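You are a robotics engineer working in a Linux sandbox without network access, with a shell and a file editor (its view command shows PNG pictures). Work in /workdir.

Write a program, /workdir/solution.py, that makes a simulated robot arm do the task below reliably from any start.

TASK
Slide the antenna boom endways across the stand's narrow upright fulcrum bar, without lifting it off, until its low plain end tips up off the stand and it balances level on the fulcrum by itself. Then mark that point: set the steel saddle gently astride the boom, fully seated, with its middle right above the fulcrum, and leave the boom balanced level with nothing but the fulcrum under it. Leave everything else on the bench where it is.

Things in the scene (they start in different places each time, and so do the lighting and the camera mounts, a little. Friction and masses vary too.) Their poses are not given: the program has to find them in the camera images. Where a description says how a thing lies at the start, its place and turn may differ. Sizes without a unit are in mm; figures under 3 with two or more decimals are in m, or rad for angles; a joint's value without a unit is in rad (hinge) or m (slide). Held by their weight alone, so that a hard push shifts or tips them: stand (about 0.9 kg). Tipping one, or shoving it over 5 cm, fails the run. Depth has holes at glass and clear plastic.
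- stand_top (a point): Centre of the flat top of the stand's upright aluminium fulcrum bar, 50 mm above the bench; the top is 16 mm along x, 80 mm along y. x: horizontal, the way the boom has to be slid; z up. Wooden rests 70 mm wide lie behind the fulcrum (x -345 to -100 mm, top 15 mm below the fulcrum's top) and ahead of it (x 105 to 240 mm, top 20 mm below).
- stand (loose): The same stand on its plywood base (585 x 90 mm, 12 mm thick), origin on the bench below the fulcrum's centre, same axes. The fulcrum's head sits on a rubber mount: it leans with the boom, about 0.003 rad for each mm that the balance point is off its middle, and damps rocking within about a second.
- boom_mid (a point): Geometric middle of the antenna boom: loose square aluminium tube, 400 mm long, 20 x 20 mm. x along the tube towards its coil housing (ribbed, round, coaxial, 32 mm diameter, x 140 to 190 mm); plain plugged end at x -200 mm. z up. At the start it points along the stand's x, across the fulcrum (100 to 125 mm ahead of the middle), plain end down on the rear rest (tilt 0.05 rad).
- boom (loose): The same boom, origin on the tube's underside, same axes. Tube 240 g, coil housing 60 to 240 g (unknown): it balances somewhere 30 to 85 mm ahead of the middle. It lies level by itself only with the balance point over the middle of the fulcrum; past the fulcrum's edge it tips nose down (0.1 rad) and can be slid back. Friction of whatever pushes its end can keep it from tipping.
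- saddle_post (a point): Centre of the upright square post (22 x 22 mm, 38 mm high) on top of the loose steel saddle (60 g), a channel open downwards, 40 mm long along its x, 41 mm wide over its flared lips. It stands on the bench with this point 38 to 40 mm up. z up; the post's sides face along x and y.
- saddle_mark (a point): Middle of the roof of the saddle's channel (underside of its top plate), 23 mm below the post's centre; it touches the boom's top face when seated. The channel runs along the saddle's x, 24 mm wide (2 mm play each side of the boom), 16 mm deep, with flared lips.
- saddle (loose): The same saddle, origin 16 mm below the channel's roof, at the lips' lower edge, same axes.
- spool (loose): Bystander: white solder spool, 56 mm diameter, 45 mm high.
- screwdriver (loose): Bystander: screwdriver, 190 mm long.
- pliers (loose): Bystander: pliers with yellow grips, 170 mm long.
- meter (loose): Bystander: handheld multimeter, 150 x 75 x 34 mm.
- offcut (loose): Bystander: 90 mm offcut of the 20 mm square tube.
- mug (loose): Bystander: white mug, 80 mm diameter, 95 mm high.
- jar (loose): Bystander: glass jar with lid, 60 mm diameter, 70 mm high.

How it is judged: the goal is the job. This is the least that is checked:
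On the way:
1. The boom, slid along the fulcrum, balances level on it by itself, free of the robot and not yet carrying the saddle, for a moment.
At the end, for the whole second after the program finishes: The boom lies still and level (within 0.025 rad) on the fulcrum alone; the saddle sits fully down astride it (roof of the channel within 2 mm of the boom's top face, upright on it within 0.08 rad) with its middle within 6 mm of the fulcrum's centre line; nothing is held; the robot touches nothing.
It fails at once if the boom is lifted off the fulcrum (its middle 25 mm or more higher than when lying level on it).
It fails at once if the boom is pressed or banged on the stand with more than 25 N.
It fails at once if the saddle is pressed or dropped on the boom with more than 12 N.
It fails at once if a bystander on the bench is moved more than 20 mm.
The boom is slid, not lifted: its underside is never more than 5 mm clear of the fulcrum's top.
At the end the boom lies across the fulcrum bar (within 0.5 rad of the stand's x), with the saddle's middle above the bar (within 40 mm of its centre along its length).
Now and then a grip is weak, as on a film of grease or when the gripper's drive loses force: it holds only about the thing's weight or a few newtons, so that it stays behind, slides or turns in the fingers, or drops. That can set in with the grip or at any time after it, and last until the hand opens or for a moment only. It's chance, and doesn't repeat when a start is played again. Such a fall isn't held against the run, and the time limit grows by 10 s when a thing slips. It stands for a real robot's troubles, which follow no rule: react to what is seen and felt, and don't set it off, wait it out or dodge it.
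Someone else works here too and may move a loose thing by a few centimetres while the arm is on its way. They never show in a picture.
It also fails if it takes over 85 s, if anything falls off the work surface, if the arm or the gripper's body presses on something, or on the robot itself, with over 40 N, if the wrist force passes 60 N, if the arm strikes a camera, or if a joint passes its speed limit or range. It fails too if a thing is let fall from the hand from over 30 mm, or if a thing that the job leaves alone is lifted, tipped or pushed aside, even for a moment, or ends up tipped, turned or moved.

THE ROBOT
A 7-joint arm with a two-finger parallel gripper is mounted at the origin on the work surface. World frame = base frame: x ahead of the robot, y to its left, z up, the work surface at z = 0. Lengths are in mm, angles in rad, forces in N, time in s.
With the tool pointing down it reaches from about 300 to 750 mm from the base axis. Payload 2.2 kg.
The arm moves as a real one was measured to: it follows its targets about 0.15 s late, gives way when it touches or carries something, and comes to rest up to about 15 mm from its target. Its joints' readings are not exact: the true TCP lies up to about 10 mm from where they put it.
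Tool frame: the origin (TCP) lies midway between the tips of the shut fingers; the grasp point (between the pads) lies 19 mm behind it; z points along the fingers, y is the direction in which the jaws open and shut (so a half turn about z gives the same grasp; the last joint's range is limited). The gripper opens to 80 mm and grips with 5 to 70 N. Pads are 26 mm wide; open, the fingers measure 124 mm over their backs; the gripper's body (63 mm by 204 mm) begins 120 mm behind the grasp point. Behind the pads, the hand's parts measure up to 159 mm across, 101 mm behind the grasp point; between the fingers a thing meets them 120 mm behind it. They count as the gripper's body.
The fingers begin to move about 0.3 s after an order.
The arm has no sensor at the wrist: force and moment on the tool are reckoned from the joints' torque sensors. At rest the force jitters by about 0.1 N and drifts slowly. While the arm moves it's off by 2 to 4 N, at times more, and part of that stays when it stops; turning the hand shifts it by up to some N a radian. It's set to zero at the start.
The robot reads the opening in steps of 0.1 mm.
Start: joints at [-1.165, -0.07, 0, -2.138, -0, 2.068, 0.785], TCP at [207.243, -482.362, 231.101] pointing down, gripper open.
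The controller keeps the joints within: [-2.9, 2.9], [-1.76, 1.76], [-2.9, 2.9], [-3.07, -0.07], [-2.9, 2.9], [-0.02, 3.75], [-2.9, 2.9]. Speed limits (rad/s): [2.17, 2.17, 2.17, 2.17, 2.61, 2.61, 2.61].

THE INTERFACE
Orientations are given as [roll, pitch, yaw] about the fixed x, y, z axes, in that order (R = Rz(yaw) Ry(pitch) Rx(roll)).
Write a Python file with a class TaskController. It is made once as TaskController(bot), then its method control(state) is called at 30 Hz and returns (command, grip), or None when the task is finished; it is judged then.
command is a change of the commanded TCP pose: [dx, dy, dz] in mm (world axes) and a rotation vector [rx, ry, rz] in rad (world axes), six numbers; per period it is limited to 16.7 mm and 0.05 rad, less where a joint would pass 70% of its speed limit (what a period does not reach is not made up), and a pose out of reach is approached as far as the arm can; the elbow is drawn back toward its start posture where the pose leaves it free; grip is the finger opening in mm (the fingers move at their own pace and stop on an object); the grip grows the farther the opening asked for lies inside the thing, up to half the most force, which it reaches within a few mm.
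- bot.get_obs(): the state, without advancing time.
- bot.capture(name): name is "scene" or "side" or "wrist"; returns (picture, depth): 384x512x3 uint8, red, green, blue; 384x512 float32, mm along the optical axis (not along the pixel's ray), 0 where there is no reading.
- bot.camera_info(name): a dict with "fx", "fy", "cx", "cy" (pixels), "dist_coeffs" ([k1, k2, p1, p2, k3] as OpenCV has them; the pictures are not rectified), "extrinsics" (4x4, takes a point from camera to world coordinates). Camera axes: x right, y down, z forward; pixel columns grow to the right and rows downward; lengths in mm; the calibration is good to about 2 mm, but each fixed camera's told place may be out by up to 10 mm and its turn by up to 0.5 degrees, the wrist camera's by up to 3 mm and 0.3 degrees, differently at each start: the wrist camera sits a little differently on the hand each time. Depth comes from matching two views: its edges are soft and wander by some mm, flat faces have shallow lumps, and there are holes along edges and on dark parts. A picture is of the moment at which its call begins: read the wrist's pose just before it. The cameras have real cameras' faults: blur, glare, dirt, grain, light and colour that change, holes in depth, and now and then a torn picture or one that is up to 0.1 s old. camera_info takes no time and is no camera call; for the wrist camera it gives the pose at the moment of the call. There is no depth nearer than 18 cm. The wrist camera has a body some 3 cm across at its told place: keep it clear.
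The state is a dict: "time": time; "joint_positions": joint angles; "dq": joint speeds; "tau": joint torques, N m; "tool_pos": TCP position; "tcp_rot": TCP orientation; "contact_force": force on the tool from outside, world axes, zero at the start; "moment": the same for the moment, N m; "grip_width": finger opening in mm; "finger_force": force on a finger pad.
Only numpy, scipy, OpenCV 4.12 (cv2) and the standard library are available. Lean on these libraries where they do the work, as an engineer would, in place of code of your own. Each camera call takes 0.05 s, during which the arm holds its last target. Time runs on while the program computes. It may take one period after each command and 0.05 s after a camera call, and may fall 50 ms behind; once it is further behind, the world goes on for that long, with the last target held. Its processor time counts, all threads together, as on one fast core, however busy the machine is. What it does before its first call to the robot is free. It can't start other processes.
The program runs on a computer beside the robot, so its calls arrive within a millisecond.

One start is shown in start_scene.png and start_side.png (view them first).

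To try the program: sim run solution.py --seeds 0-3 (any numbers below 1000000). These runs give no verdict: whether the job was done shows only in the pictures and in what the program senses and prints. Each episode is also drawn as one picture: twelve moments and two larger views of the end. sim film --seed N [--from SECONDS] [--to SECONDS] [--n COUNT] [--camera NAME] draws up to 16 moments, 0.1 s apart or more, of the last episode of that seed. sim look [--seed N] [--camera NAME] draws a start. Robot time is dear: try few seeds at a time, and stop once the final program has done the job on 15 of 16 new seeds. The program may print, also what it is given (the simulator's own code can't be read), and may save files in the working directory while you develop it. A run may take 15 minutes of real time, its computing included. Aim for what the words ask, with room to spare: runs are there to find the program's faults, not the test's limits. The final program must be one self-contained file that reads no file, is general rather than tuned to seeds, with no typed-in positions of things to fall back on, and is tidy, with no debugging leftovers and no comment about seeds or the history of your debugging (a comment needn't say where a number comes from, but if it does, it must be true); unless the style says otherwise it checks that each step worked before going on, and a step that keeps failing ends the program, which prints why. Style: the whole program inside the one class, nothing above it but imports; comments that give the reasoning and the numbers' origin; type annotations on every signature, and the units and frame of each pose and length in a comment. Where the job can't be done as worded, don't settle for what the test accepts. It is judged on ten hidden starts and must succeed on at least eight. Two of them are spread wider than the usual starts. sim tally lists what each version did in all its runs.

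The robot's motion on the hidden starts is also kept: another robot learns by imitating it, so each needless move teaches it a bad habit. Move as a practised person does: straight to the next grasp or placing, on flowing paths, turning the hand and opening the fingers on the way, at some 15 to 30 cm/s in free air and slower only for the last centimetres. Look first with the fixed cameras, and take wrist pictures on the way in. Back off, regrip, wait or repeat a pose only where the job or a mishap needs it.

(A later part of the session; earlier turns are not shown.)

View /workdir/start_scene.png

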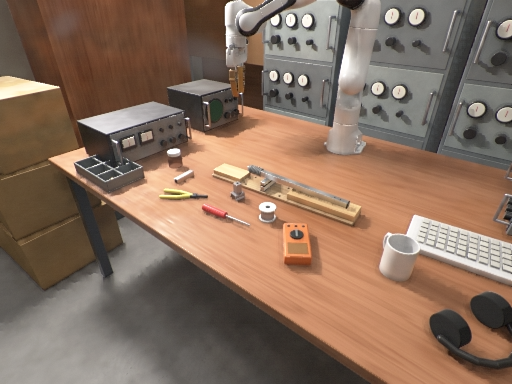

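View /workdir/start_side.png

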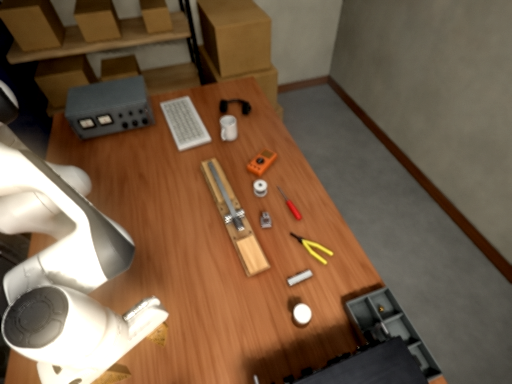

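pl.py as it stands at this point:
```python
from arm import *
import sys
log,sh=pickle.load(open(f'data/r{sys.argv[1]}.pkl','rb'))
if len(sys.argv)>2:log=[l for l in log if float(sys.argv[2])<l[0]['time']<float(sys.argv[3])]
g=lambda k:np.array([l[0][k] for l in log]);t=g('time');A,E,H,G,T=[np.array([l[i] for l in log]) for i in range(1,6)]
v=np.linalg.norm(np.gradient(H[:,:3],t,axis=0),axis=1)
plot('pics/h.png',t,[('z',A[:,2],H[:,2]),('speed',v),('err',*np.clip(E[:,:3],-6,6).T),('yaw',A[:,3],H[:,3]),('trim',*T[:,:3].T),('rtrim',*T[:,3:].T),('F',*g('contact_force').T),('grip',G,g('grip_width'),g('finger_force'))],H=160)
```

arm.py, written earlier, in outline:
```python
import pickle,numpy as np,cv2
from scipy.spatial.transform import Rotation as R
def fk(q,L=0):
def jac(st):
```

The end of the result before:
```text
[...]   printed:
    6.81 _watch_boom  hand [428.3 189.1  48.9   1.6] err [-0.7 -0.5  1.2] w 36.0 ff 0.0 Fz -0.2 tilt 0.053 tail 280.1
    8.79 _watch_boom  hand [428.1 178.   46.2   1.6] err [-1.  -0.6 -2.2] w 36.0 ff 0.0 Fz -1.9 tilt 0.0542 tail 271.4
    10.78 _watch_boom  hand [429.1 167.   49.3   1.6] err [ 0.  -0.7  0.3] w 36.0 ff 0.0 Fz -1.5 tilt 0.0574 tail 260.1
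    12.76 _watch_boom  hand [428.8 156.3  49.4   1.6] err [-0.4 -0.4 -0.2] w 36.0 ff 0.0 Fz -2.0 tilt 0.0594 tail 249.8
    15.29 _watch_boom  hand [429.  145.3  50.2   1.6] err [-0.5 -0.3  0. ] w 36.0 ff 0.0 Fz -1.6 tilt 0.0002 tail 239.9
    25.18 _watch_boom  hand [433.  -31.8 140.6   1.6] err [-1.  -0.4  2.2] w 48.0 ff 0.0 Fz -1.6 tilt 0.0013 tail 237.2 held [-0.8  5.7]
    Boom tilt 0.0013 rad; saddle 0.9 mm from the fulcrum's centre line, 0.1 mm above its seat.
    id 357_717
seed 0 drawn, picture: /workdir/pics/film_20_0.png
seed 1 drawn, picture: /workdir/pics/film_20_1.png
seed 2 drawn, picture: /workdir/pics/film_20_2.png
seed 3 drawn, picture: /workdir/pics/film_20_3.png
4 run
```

```bash
cd /workdir; python3 pl.py 351_862; cp pics/h.png pics/w.png; python3 pl.py 216_566; awk '$1>15.3&&$1<20.9' data/r351_862.txt | sed 's/bench \[[^]]*\]//' | cut -c1-200;  awk '$1>13.3||($1=="##"&&$2>13)' data/r216_566.txt | sed 's/bench \[[^]]*\]//' | cut -c1-200
```

View /workdir/pics/w.png

View /workdir/pics/h.png

```text
15.39 [524.43 170.07  49.39   1.39]  stand [491.374  -9.3    -1.743] boom [493.064  -9.593  -1.751] tilt 0.0061 tail 246.5319
15.71 [530.69 172.01  62.9    1.39] 
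16.02 [531.7  165.04 103.04   1.42] 
16.34 [551.73  98.98 131.79   1.51] 
16.66 [579.63  16.58 138.58   1.61] 
16.84 [597.16 -25.86 129.58   1.67] 
17.02 [613.09 -66.49 112.29   1.73] 
17.21 [620.24 -86.3   87.66   1.77] 
17.39 [624.85 -80.87  74.06   1.8 ] 
17.57 [627.73 -78.5   71.53   1.81]  saddle [649.269 -90.471  -1.337]
17.76 [627.15 -80.3   66.57   1.81]  saddle [649.022 -90.47   -1.342]
18.44 [641.61 -82.13  78.38   1.81]  stand [492.036 -10.163  -1.74 ] saddle [654.191 -90.446  -1.388]
18.62 [639.99 -81.56  85.1    1.81]  stand [492.098 -10.193  -1.741] saddle [654.072 -90.678  -1.393]
18.81 [635.6  -81.75  83.5    1.81]  saddle [653.742 -90.767  -1.394]
18.99 [636.9  -84.58  84.9    1.81]  saddle [653.882 -90.795  -1.38 ]
19.18 [643.34 -90.06  81.12   1.79]  saddle [653.688 -90.569  -1.402]
19.36 [640.33 -89.6   55.34   1.78]  saddle [654.048 -90.822  -1.371]
20.07 [663.7  -91.45  82.23   1.76]  stand [492.334 -10.334  -1.744] saddle [653.413 -90.656  -1.38 ]
20.26 [660.34 -91.27  86.73   1.75]  stand [492.238 -10.368  -1.742] saddle [653.181 -90.68   -1.374]
20.44 [655.79 -91.03  82.86   1.75]  saddle [653.362 -91.025  -1.373]
20.62 [647.6  -89.83  75.26   1.76]  saddle [653.058 -90.893  -1.375]
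20.81 [640.55 -89.08  59.47   1.76]  saddle [653.229 -90.758  -1.383]
13.37 [534.64 197.09  49.33   1.74]  stand [567.858  12.693  -1.397] boom [567.455  12.622  -1.398] tilt 0.0034 tail 249.7595
## 13.37 _watch_boom  hand [534.6 197.1  49.3   1.7] err [ 0.1 -0.7 -0. ] w 36.0 ff 0.0 Fz 1.5 tilt 0.0038 tail 249.6
14.38 [555.12 114.82 156.91   1.86] 
14.70 [569.42  30.53 174.35   1.94] 
15.02 [584.84 -54.38 181.59   2.02]  saddle [ 651.253 -296.967   -0.81 ]
15.33 [ 604.29 -138.65  173.86    2.1 ]  saddle [ 651.298 -297.369   -0.812]
15.65 [ 623.45 -221.08  154.64    2.18]  saddle [ 650.688 -298.236   -0.83 ]
15.83 [ 632.71 -263.87  133.32    2.23]  saddle [ 650.339 -298.333   -0.788]
16.02 [ 639.54 -292.1   102.45    2.28]  saddle [ 650.773 -298.416   -0.795]
16.20 [ 645.11 -296.7    78.87    2.32]  saddle [ 651.095 -298.722   -0.8  ]
16.38 [ 650.46 -294.06   73.25    2.34]  saddle [ 650.843 -298.927   -0.792]
16.57 [ 648.85 -293.69   66.39    2.35]  saddle [ 650.562 -298.719   -0.775]
16.75 [ 648.2  -295.23   47.8     2.35]  saddle [ 650.709 -298.768   -0.79 ]
16.93 [ 650.28 -296.26   35.76    2.35] 
17.12 [ 651.85 -297.44   32.68    2.35] 
17.30 [ 652.54 -298.73   30.77    2.35] 
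## 17.33 _travel True hand [ 652.6 -298.9   30.2    2.4] err [ 1.9 -0.2  2.2] w 48.0 ff 0.0 Fz 0.5 tilt 0.0038 tail 249.6
## 18.03 _close True hand [ 653.5 -300.4   25.6    2.4] err [ 2.8 -1.6 -2.4] w 20.0 ff 35.0 Fz 2.2 tilt 0.0038 tail 249.6 held [0. 7.]
18.08 [ 653.56 -300.36   25.66    2.37]  held [0.    4.481]
18.40 [ 658.34 -302.65   39.77    2.37]  held [0.    4.385]
18.72 [ 659.22 -301.28   81.16    2.35]  stand [567.186   9.329  -1.4  ] held [0.    4.483]
19.03 [ 651.32 -263.44  118.41    2.23]  stand [567.282   9.901  -1.402] held [3.267 4.373]
19.35 [ 628.75 -176.17  149.9     2.12]  stand [566.776   9.832  -1.399] held [3.489 4.49 ]
19.67 [594.53 -91.03 162.17   2.  ]  stand [566.983  10.139  -1.399] boom [567.     10.142  -1.396] tilt 0.0071 held [3.368 4.417]
19.85 [577.4  -45.26 161.85   1.93]  stand [567.211  10.452  -1.4  ] boom [566.623  10.35   -1.403] tilt 0.0069 held [3.391 4.317]
20.03 [563.76  -3.28 149.61   1.86]  stand [566.906  10.785  -1.404] boom [566.714  10.753  -1.401] tilt 0.0063 held [3.377 4.491]
20.22 [555.25  12.34 128.72   1.8 ]  stand [567.506  11.322  -1.4  ] boom [567.191  11.268  -1.398] tilt 0.0051 held [3.447 4.396]
20.40 [556.35   8.51 112.97   1.76]  stand [567.747  11.633  -1.397] boom [567.251  11.545  -1.398] tilt 0.0056 held [3.264 4.374]
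20.58 [560.93   6.88 103.69   1.75]  stand [567.512  11.695  -1.397] boom [567.096  11.622  -1.4  ] tilt 0.0047 held [3.245 4.443]
20.77 [563.47   7.12  99.45   1.74]  stand [567.548  11.933  -1.396] boom [567.169  11.866  -1.397] tilt 0.0055 held [3.231 4.28 ]
20.95 [565.63   7.16  98.9    1.74]  stand [567.607  11.829  -1.398] boom [567.091  11.739  -1.4  ] tilt 0.0046 held [3.449 4.438]
21.13 [567.1    7.25  98.26   1.74]  stand [567.553  11.723  -1.399] boom [567.293  11.678  -1.4  ] tilt 0.0055 held [3.454 4.331]
21.32 [567.45   7.32  94.93   1.74]  stand [567.447  11.998  -1.398] boom [567.229  11.96   -1.397] tilt 0.0049 held [3.459 4.348]
21.50 [567.96   7.54  86.6    1.74]  stand [567.473  12.006  -1.397] boom [567.24   11.965  -1.399] tilt 0.0054 held [3.454 4.387]
21.68 [568.54   7.68  81.25   1.74]  stand [567.453  12.212  -1.397] boom [566.836  12.104  -1.403] tilt 0.0065 held [3.454 4.533]
## 21.72 _travel True hand [568.6   7.7  80.8   1.7] err [ 0.8 -0.8 -0. ] w 20.0 ff 35.0 Fz 0.3 tilt 0.0054 tail 249.6 held [3.5 4.4]
## 22.28 _touch_down  hand [568.7   8.6  79.    1.7] err [0.9 0.1 1.5] w 20.0 ff 35.0 Fz 0.6 tilt 0.0054 tail 249.6 held [3.5 4.4]
## 22.72 _open  hand [569.    8.7  78.1   1.7] err [1.2 0.2 0.6] w 29.4 ff 0.0 Fz 1.0 tilt 0.0054 tail 249.6 held [3.5 4.4]
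## 23.55 _glide  hand [574.    8.  133.5   1.7] err [ 6.2 -0.5 -4. ] w 48.0 ff 0.0 Fz -0.0 tilt 0.0054 tail 249.6 held [3.5 4.4]
23.60 [572.58   7.89 136.76   1.74]  stand [567.202  11.683  -1.4  ] boom [567.241  11.69   -1.395] tilt 0.005
23.78 [569.04   7.73 139.31   1.74]  stand [567.271  11.543  -1.399] boom [566.785  11.458  -1.401] tilt 0.0052
23.97 [567.2    7.66 138.6    1.74]  stand [567.174  11.608  -1.399] boom [566.898  11.56   -1.402] tilt 0.0052
## 23.97 _watch_boom  hand [567.2   7.7 138.6   1.7] err [-0.6 -0.9  1.1] w 48.0 ff 0.0 Fz -0.4 tilt 0.0052 tail 249.6 held [3.5 4.4]
```

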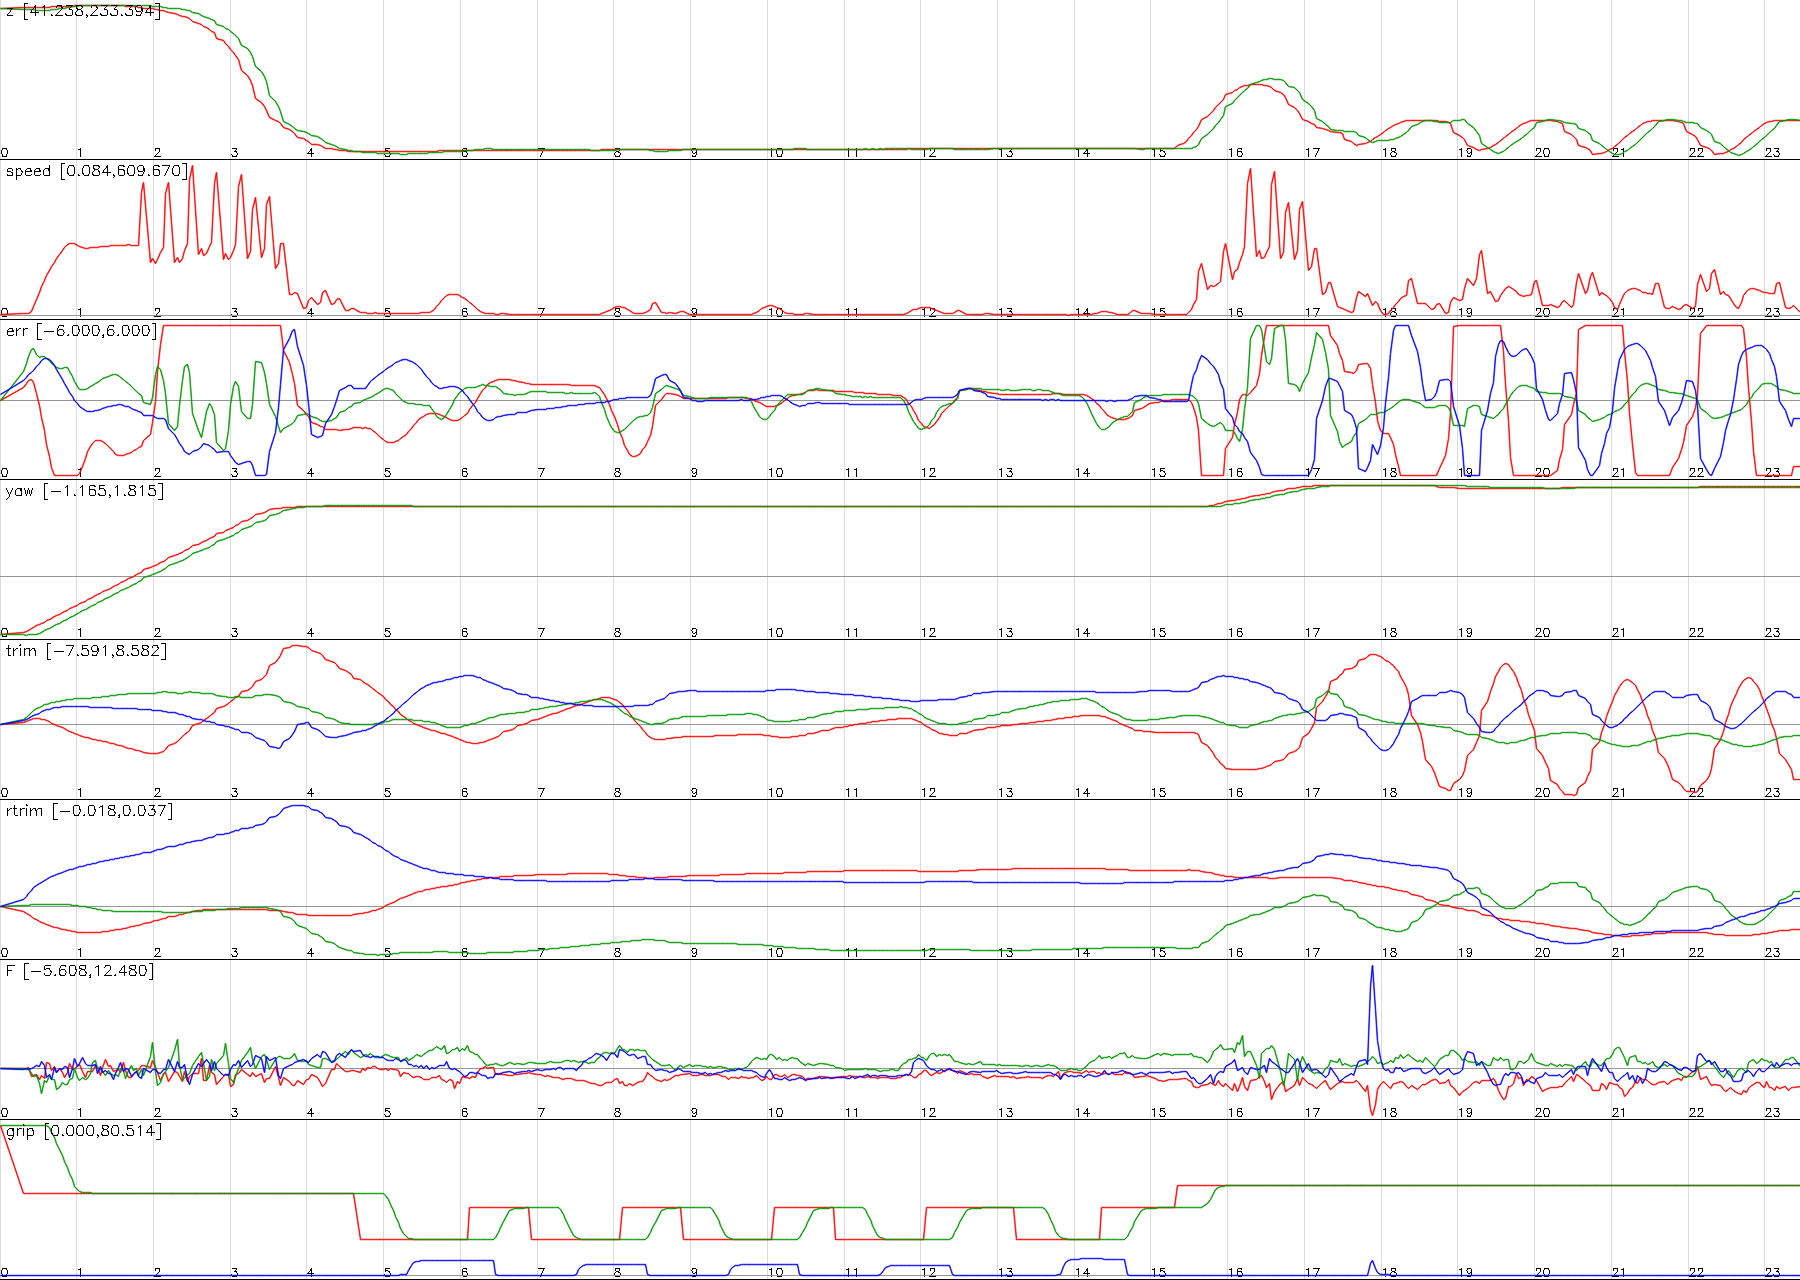

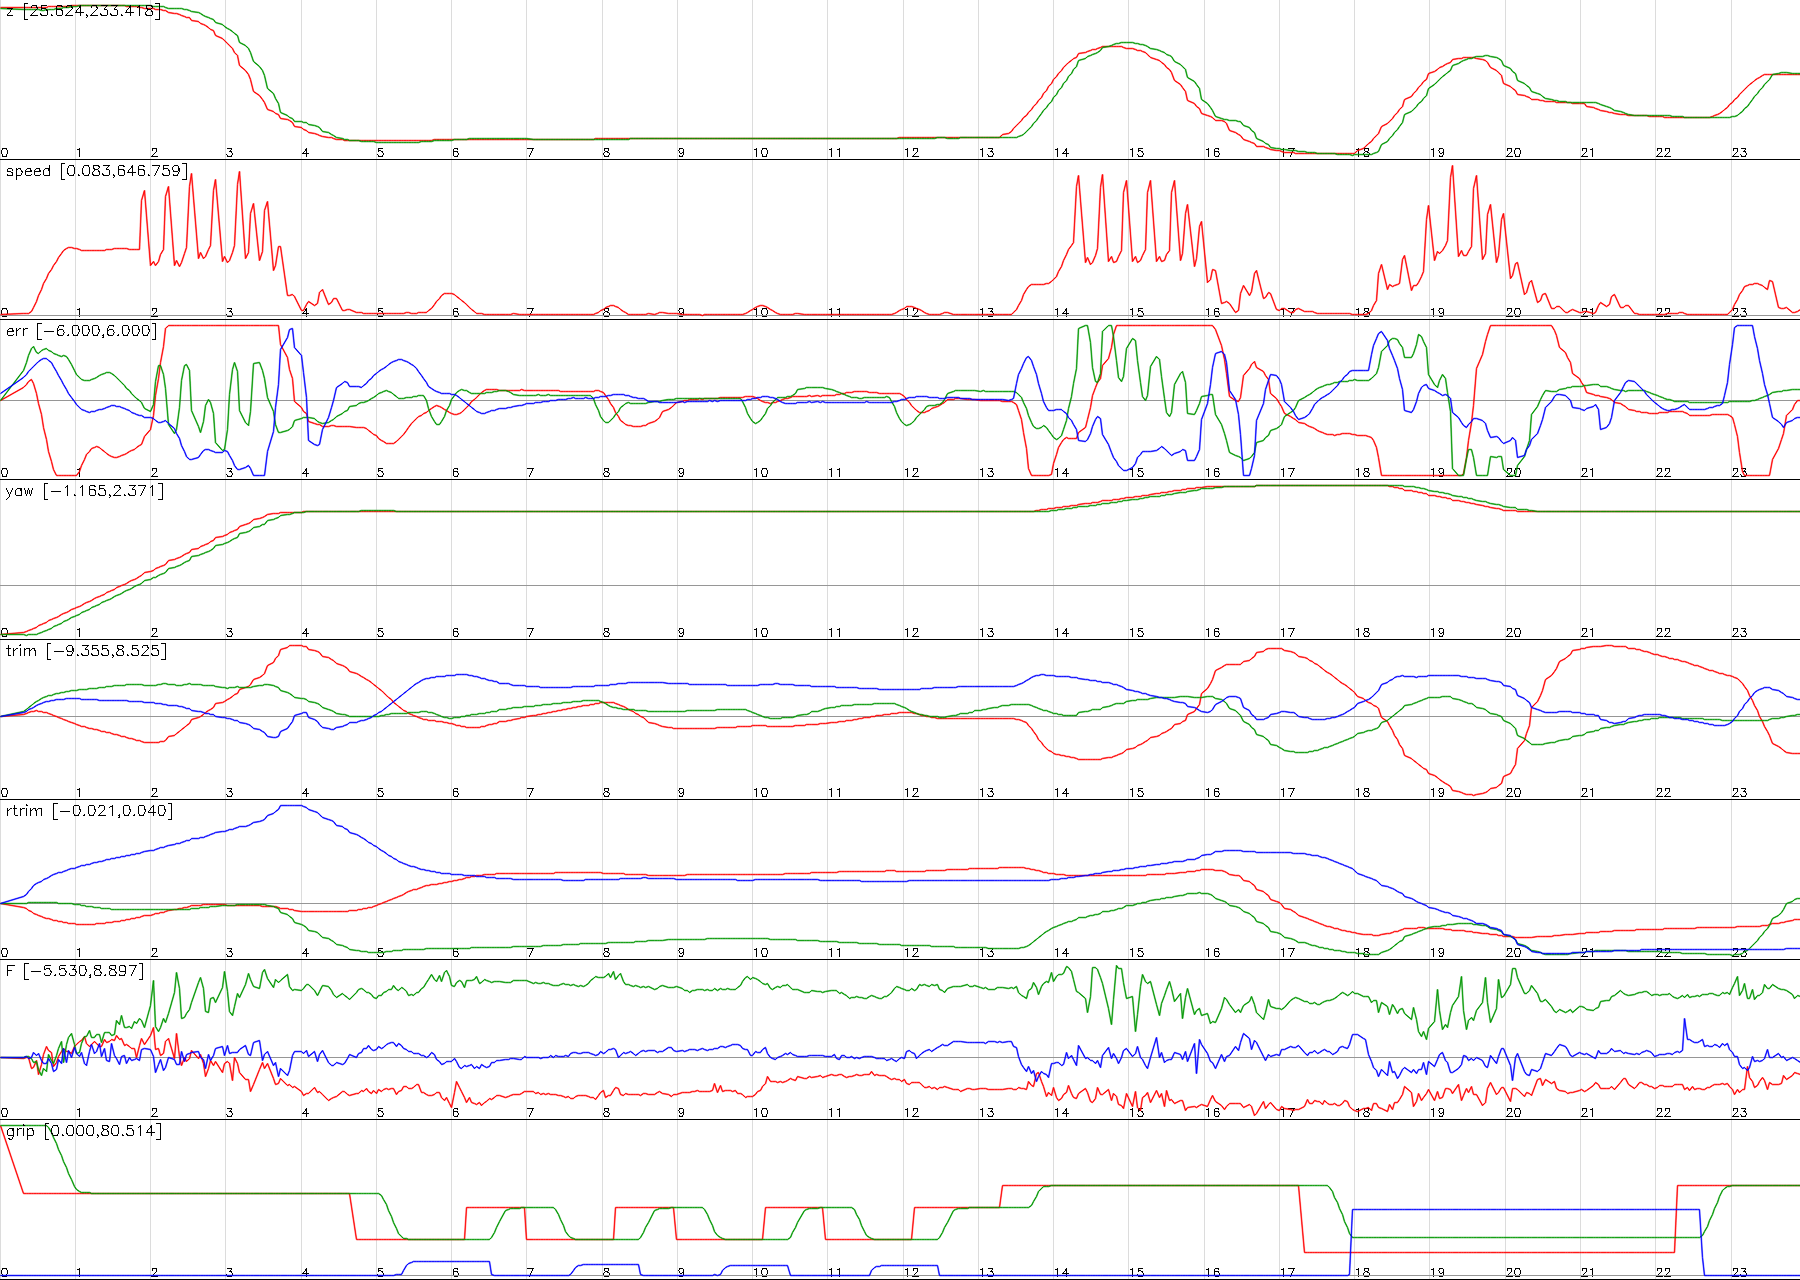

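```bash
cd /workdir; cat > fr.py <<'E'
from arm import *
import glob,itertools,sys
from scipy.ndimage import gaussian_filter1d as gf
def ik(p):
    r=np.hypot(p[:,0],p[:,1])-88;z=p[:,2]-21;d=np.hypot(r,z);a,b=327,393
    sh=np.arctan2(z,r)+np.arccos((a*a+d*d-b*b)/(2*a*d));el=np.arccos((a*a+b*b-d*d)/(2*a*b));return np.c_[sh,el,sh+el]
runs=[]
for f in glob.glob('data/r*.pkl'):
    log,_=pickle.load(open(f,'rb'))
    t=np.array([l[0]['time'] for l in log]);t=np.r_[t[1:]-1/30,t[-1]];A,H,T=[np.array([l[i][:3] for l in log]) for i in (1,3,5)]
    runs.append((t,A,A+T,H))
log,_=pickle.load(open('data/ex_563.pkl','rb'));C=np.array([l[1] for l in log[1:]])
runs.append((np.array([l[0]['time'] for l in log[:-1]]),C,C,np.array([l[0]['tool_pos'] for l in log[:-1]])))
def data(dl):
    X=[];Y=[]
    for t,A,C,H in runs:
        T=np.arange(.4,t[-1]-.3,1/30);ip=lambda V,d=0:np.array([np.interp(T+d,t,v) for v in V.T]).T
        A,C,H=ip(A),ip(C),ip(H,.18);r=lambda p:np.c_[np.hypot(p[:,0],p[:,1]),p[:,2],np.arctan2(p[:,1],p[:,0])*550]
        e=gf(r(C)-r(H),2,axis=0);s=np.zeros(3);S=[s]
        for d in np.diff(ik(A),axis=0):s=np.clip(s+d/dl,-1,1);S.append(s)
        x=gf(np.c_[S,np.gradient(r(A),axis=0)*30/100],2,axis=0);X.append(x-x.mean(0));Y.append(e-e.mean(0))
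    return np.vstack(X),np.vstack(Y)
res=[]
for dl in itertools.product([.01,.025,.05,.1],repeat=3):
    X,Y=data(np.array(dl));w=np.linalg.lstsq(X[:,:3],Y,rcond=None)[0];res.append(((Y-X[:,:3]@w)[:,0].std(),dl))
res.sort();print(res[:6])
for dl in (res[0][1],(.05,)*3):
  X,Y=data(np.array(dl))
  for n in (6,3):
    w=np.linalg.lstsq(X[:,:n],Y,rcond=None)[0];print(dl,Y.std(0),(Y-X[:,:n]@w).std(0));print(w.T)
F=X[:,:3]@w;n=len(Y)//3
plot('pics/h.png',np.arange(n)/30,[(str(k),Y[i*n:i*n+n,k],F[i*n:i*n+n,k]) for k in (0,1) for i in range(3)])
E
python3 fr.py
```

View /workdir/pics/h.png

```text
[(np.float64(3.1659614043219535), (0.01, 0.01, 0.025)), (np.float64(3.18833867246591), (0.01, 0.01, 0.05)), (np.float64(3.1914428340519065), (0.025, 0.01, 0.025)), (np.float64(3.2530820896874766), (0.025, 0.01, 0.05)), (np.float64(3.303727784495338), (0.01, 0.1, 0.05)), (np.float64(3.3058098800022737), (0.01, 0.025, 0.05))]
(0.01, 0.01, 0.025) [5.6854 2.6734 2.2989] [2.1425 1.4276 1.9822]
[[-1.8229  0.2852 -3.3522  4.2507 -2.3313 -0.025 ]
 [ 1.3113  0.5171 -0.5871 -1.345   2.3998 -0.2689]
 [ 0.6436 -0.8062  0.9308  2.0389 -0.3516 -0.0596]]
(0.01, 0.01, 0.025) [5.6854 2.6734 2.2989] [3.166  1.9021 2.2297]
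[[-2.7688  2.3183 -4.5772]
 [ 1.8878 -0.3415  0.2758]
 [ 0.3193  0.0641  0.5578]]
(0.05, 0.05, 0.05) [5.6854 2.6734 2.2989] [2.4    1.5951 2.0153]
[[-2.5239 -0.628  -2.2713  4.0445 -3.9348  0.0192]
 [ 1.1609  0.5369 -0.7912 -1.4145  2.9257 -0.2815]
 [ 0.1299 -0.8839  0.8013  1.775   0.1358 -0.1257]]
(0.05, 0.05, 0.05) [5.6854 2.6734 2.2989] [3.7754 2.3038 2.2185]
[[-4.6498  0.0992 -2.3448]
 [ 2.1649  0.265  -0.5408]
 [-0.4509 -0.6209  1.0184]]
```

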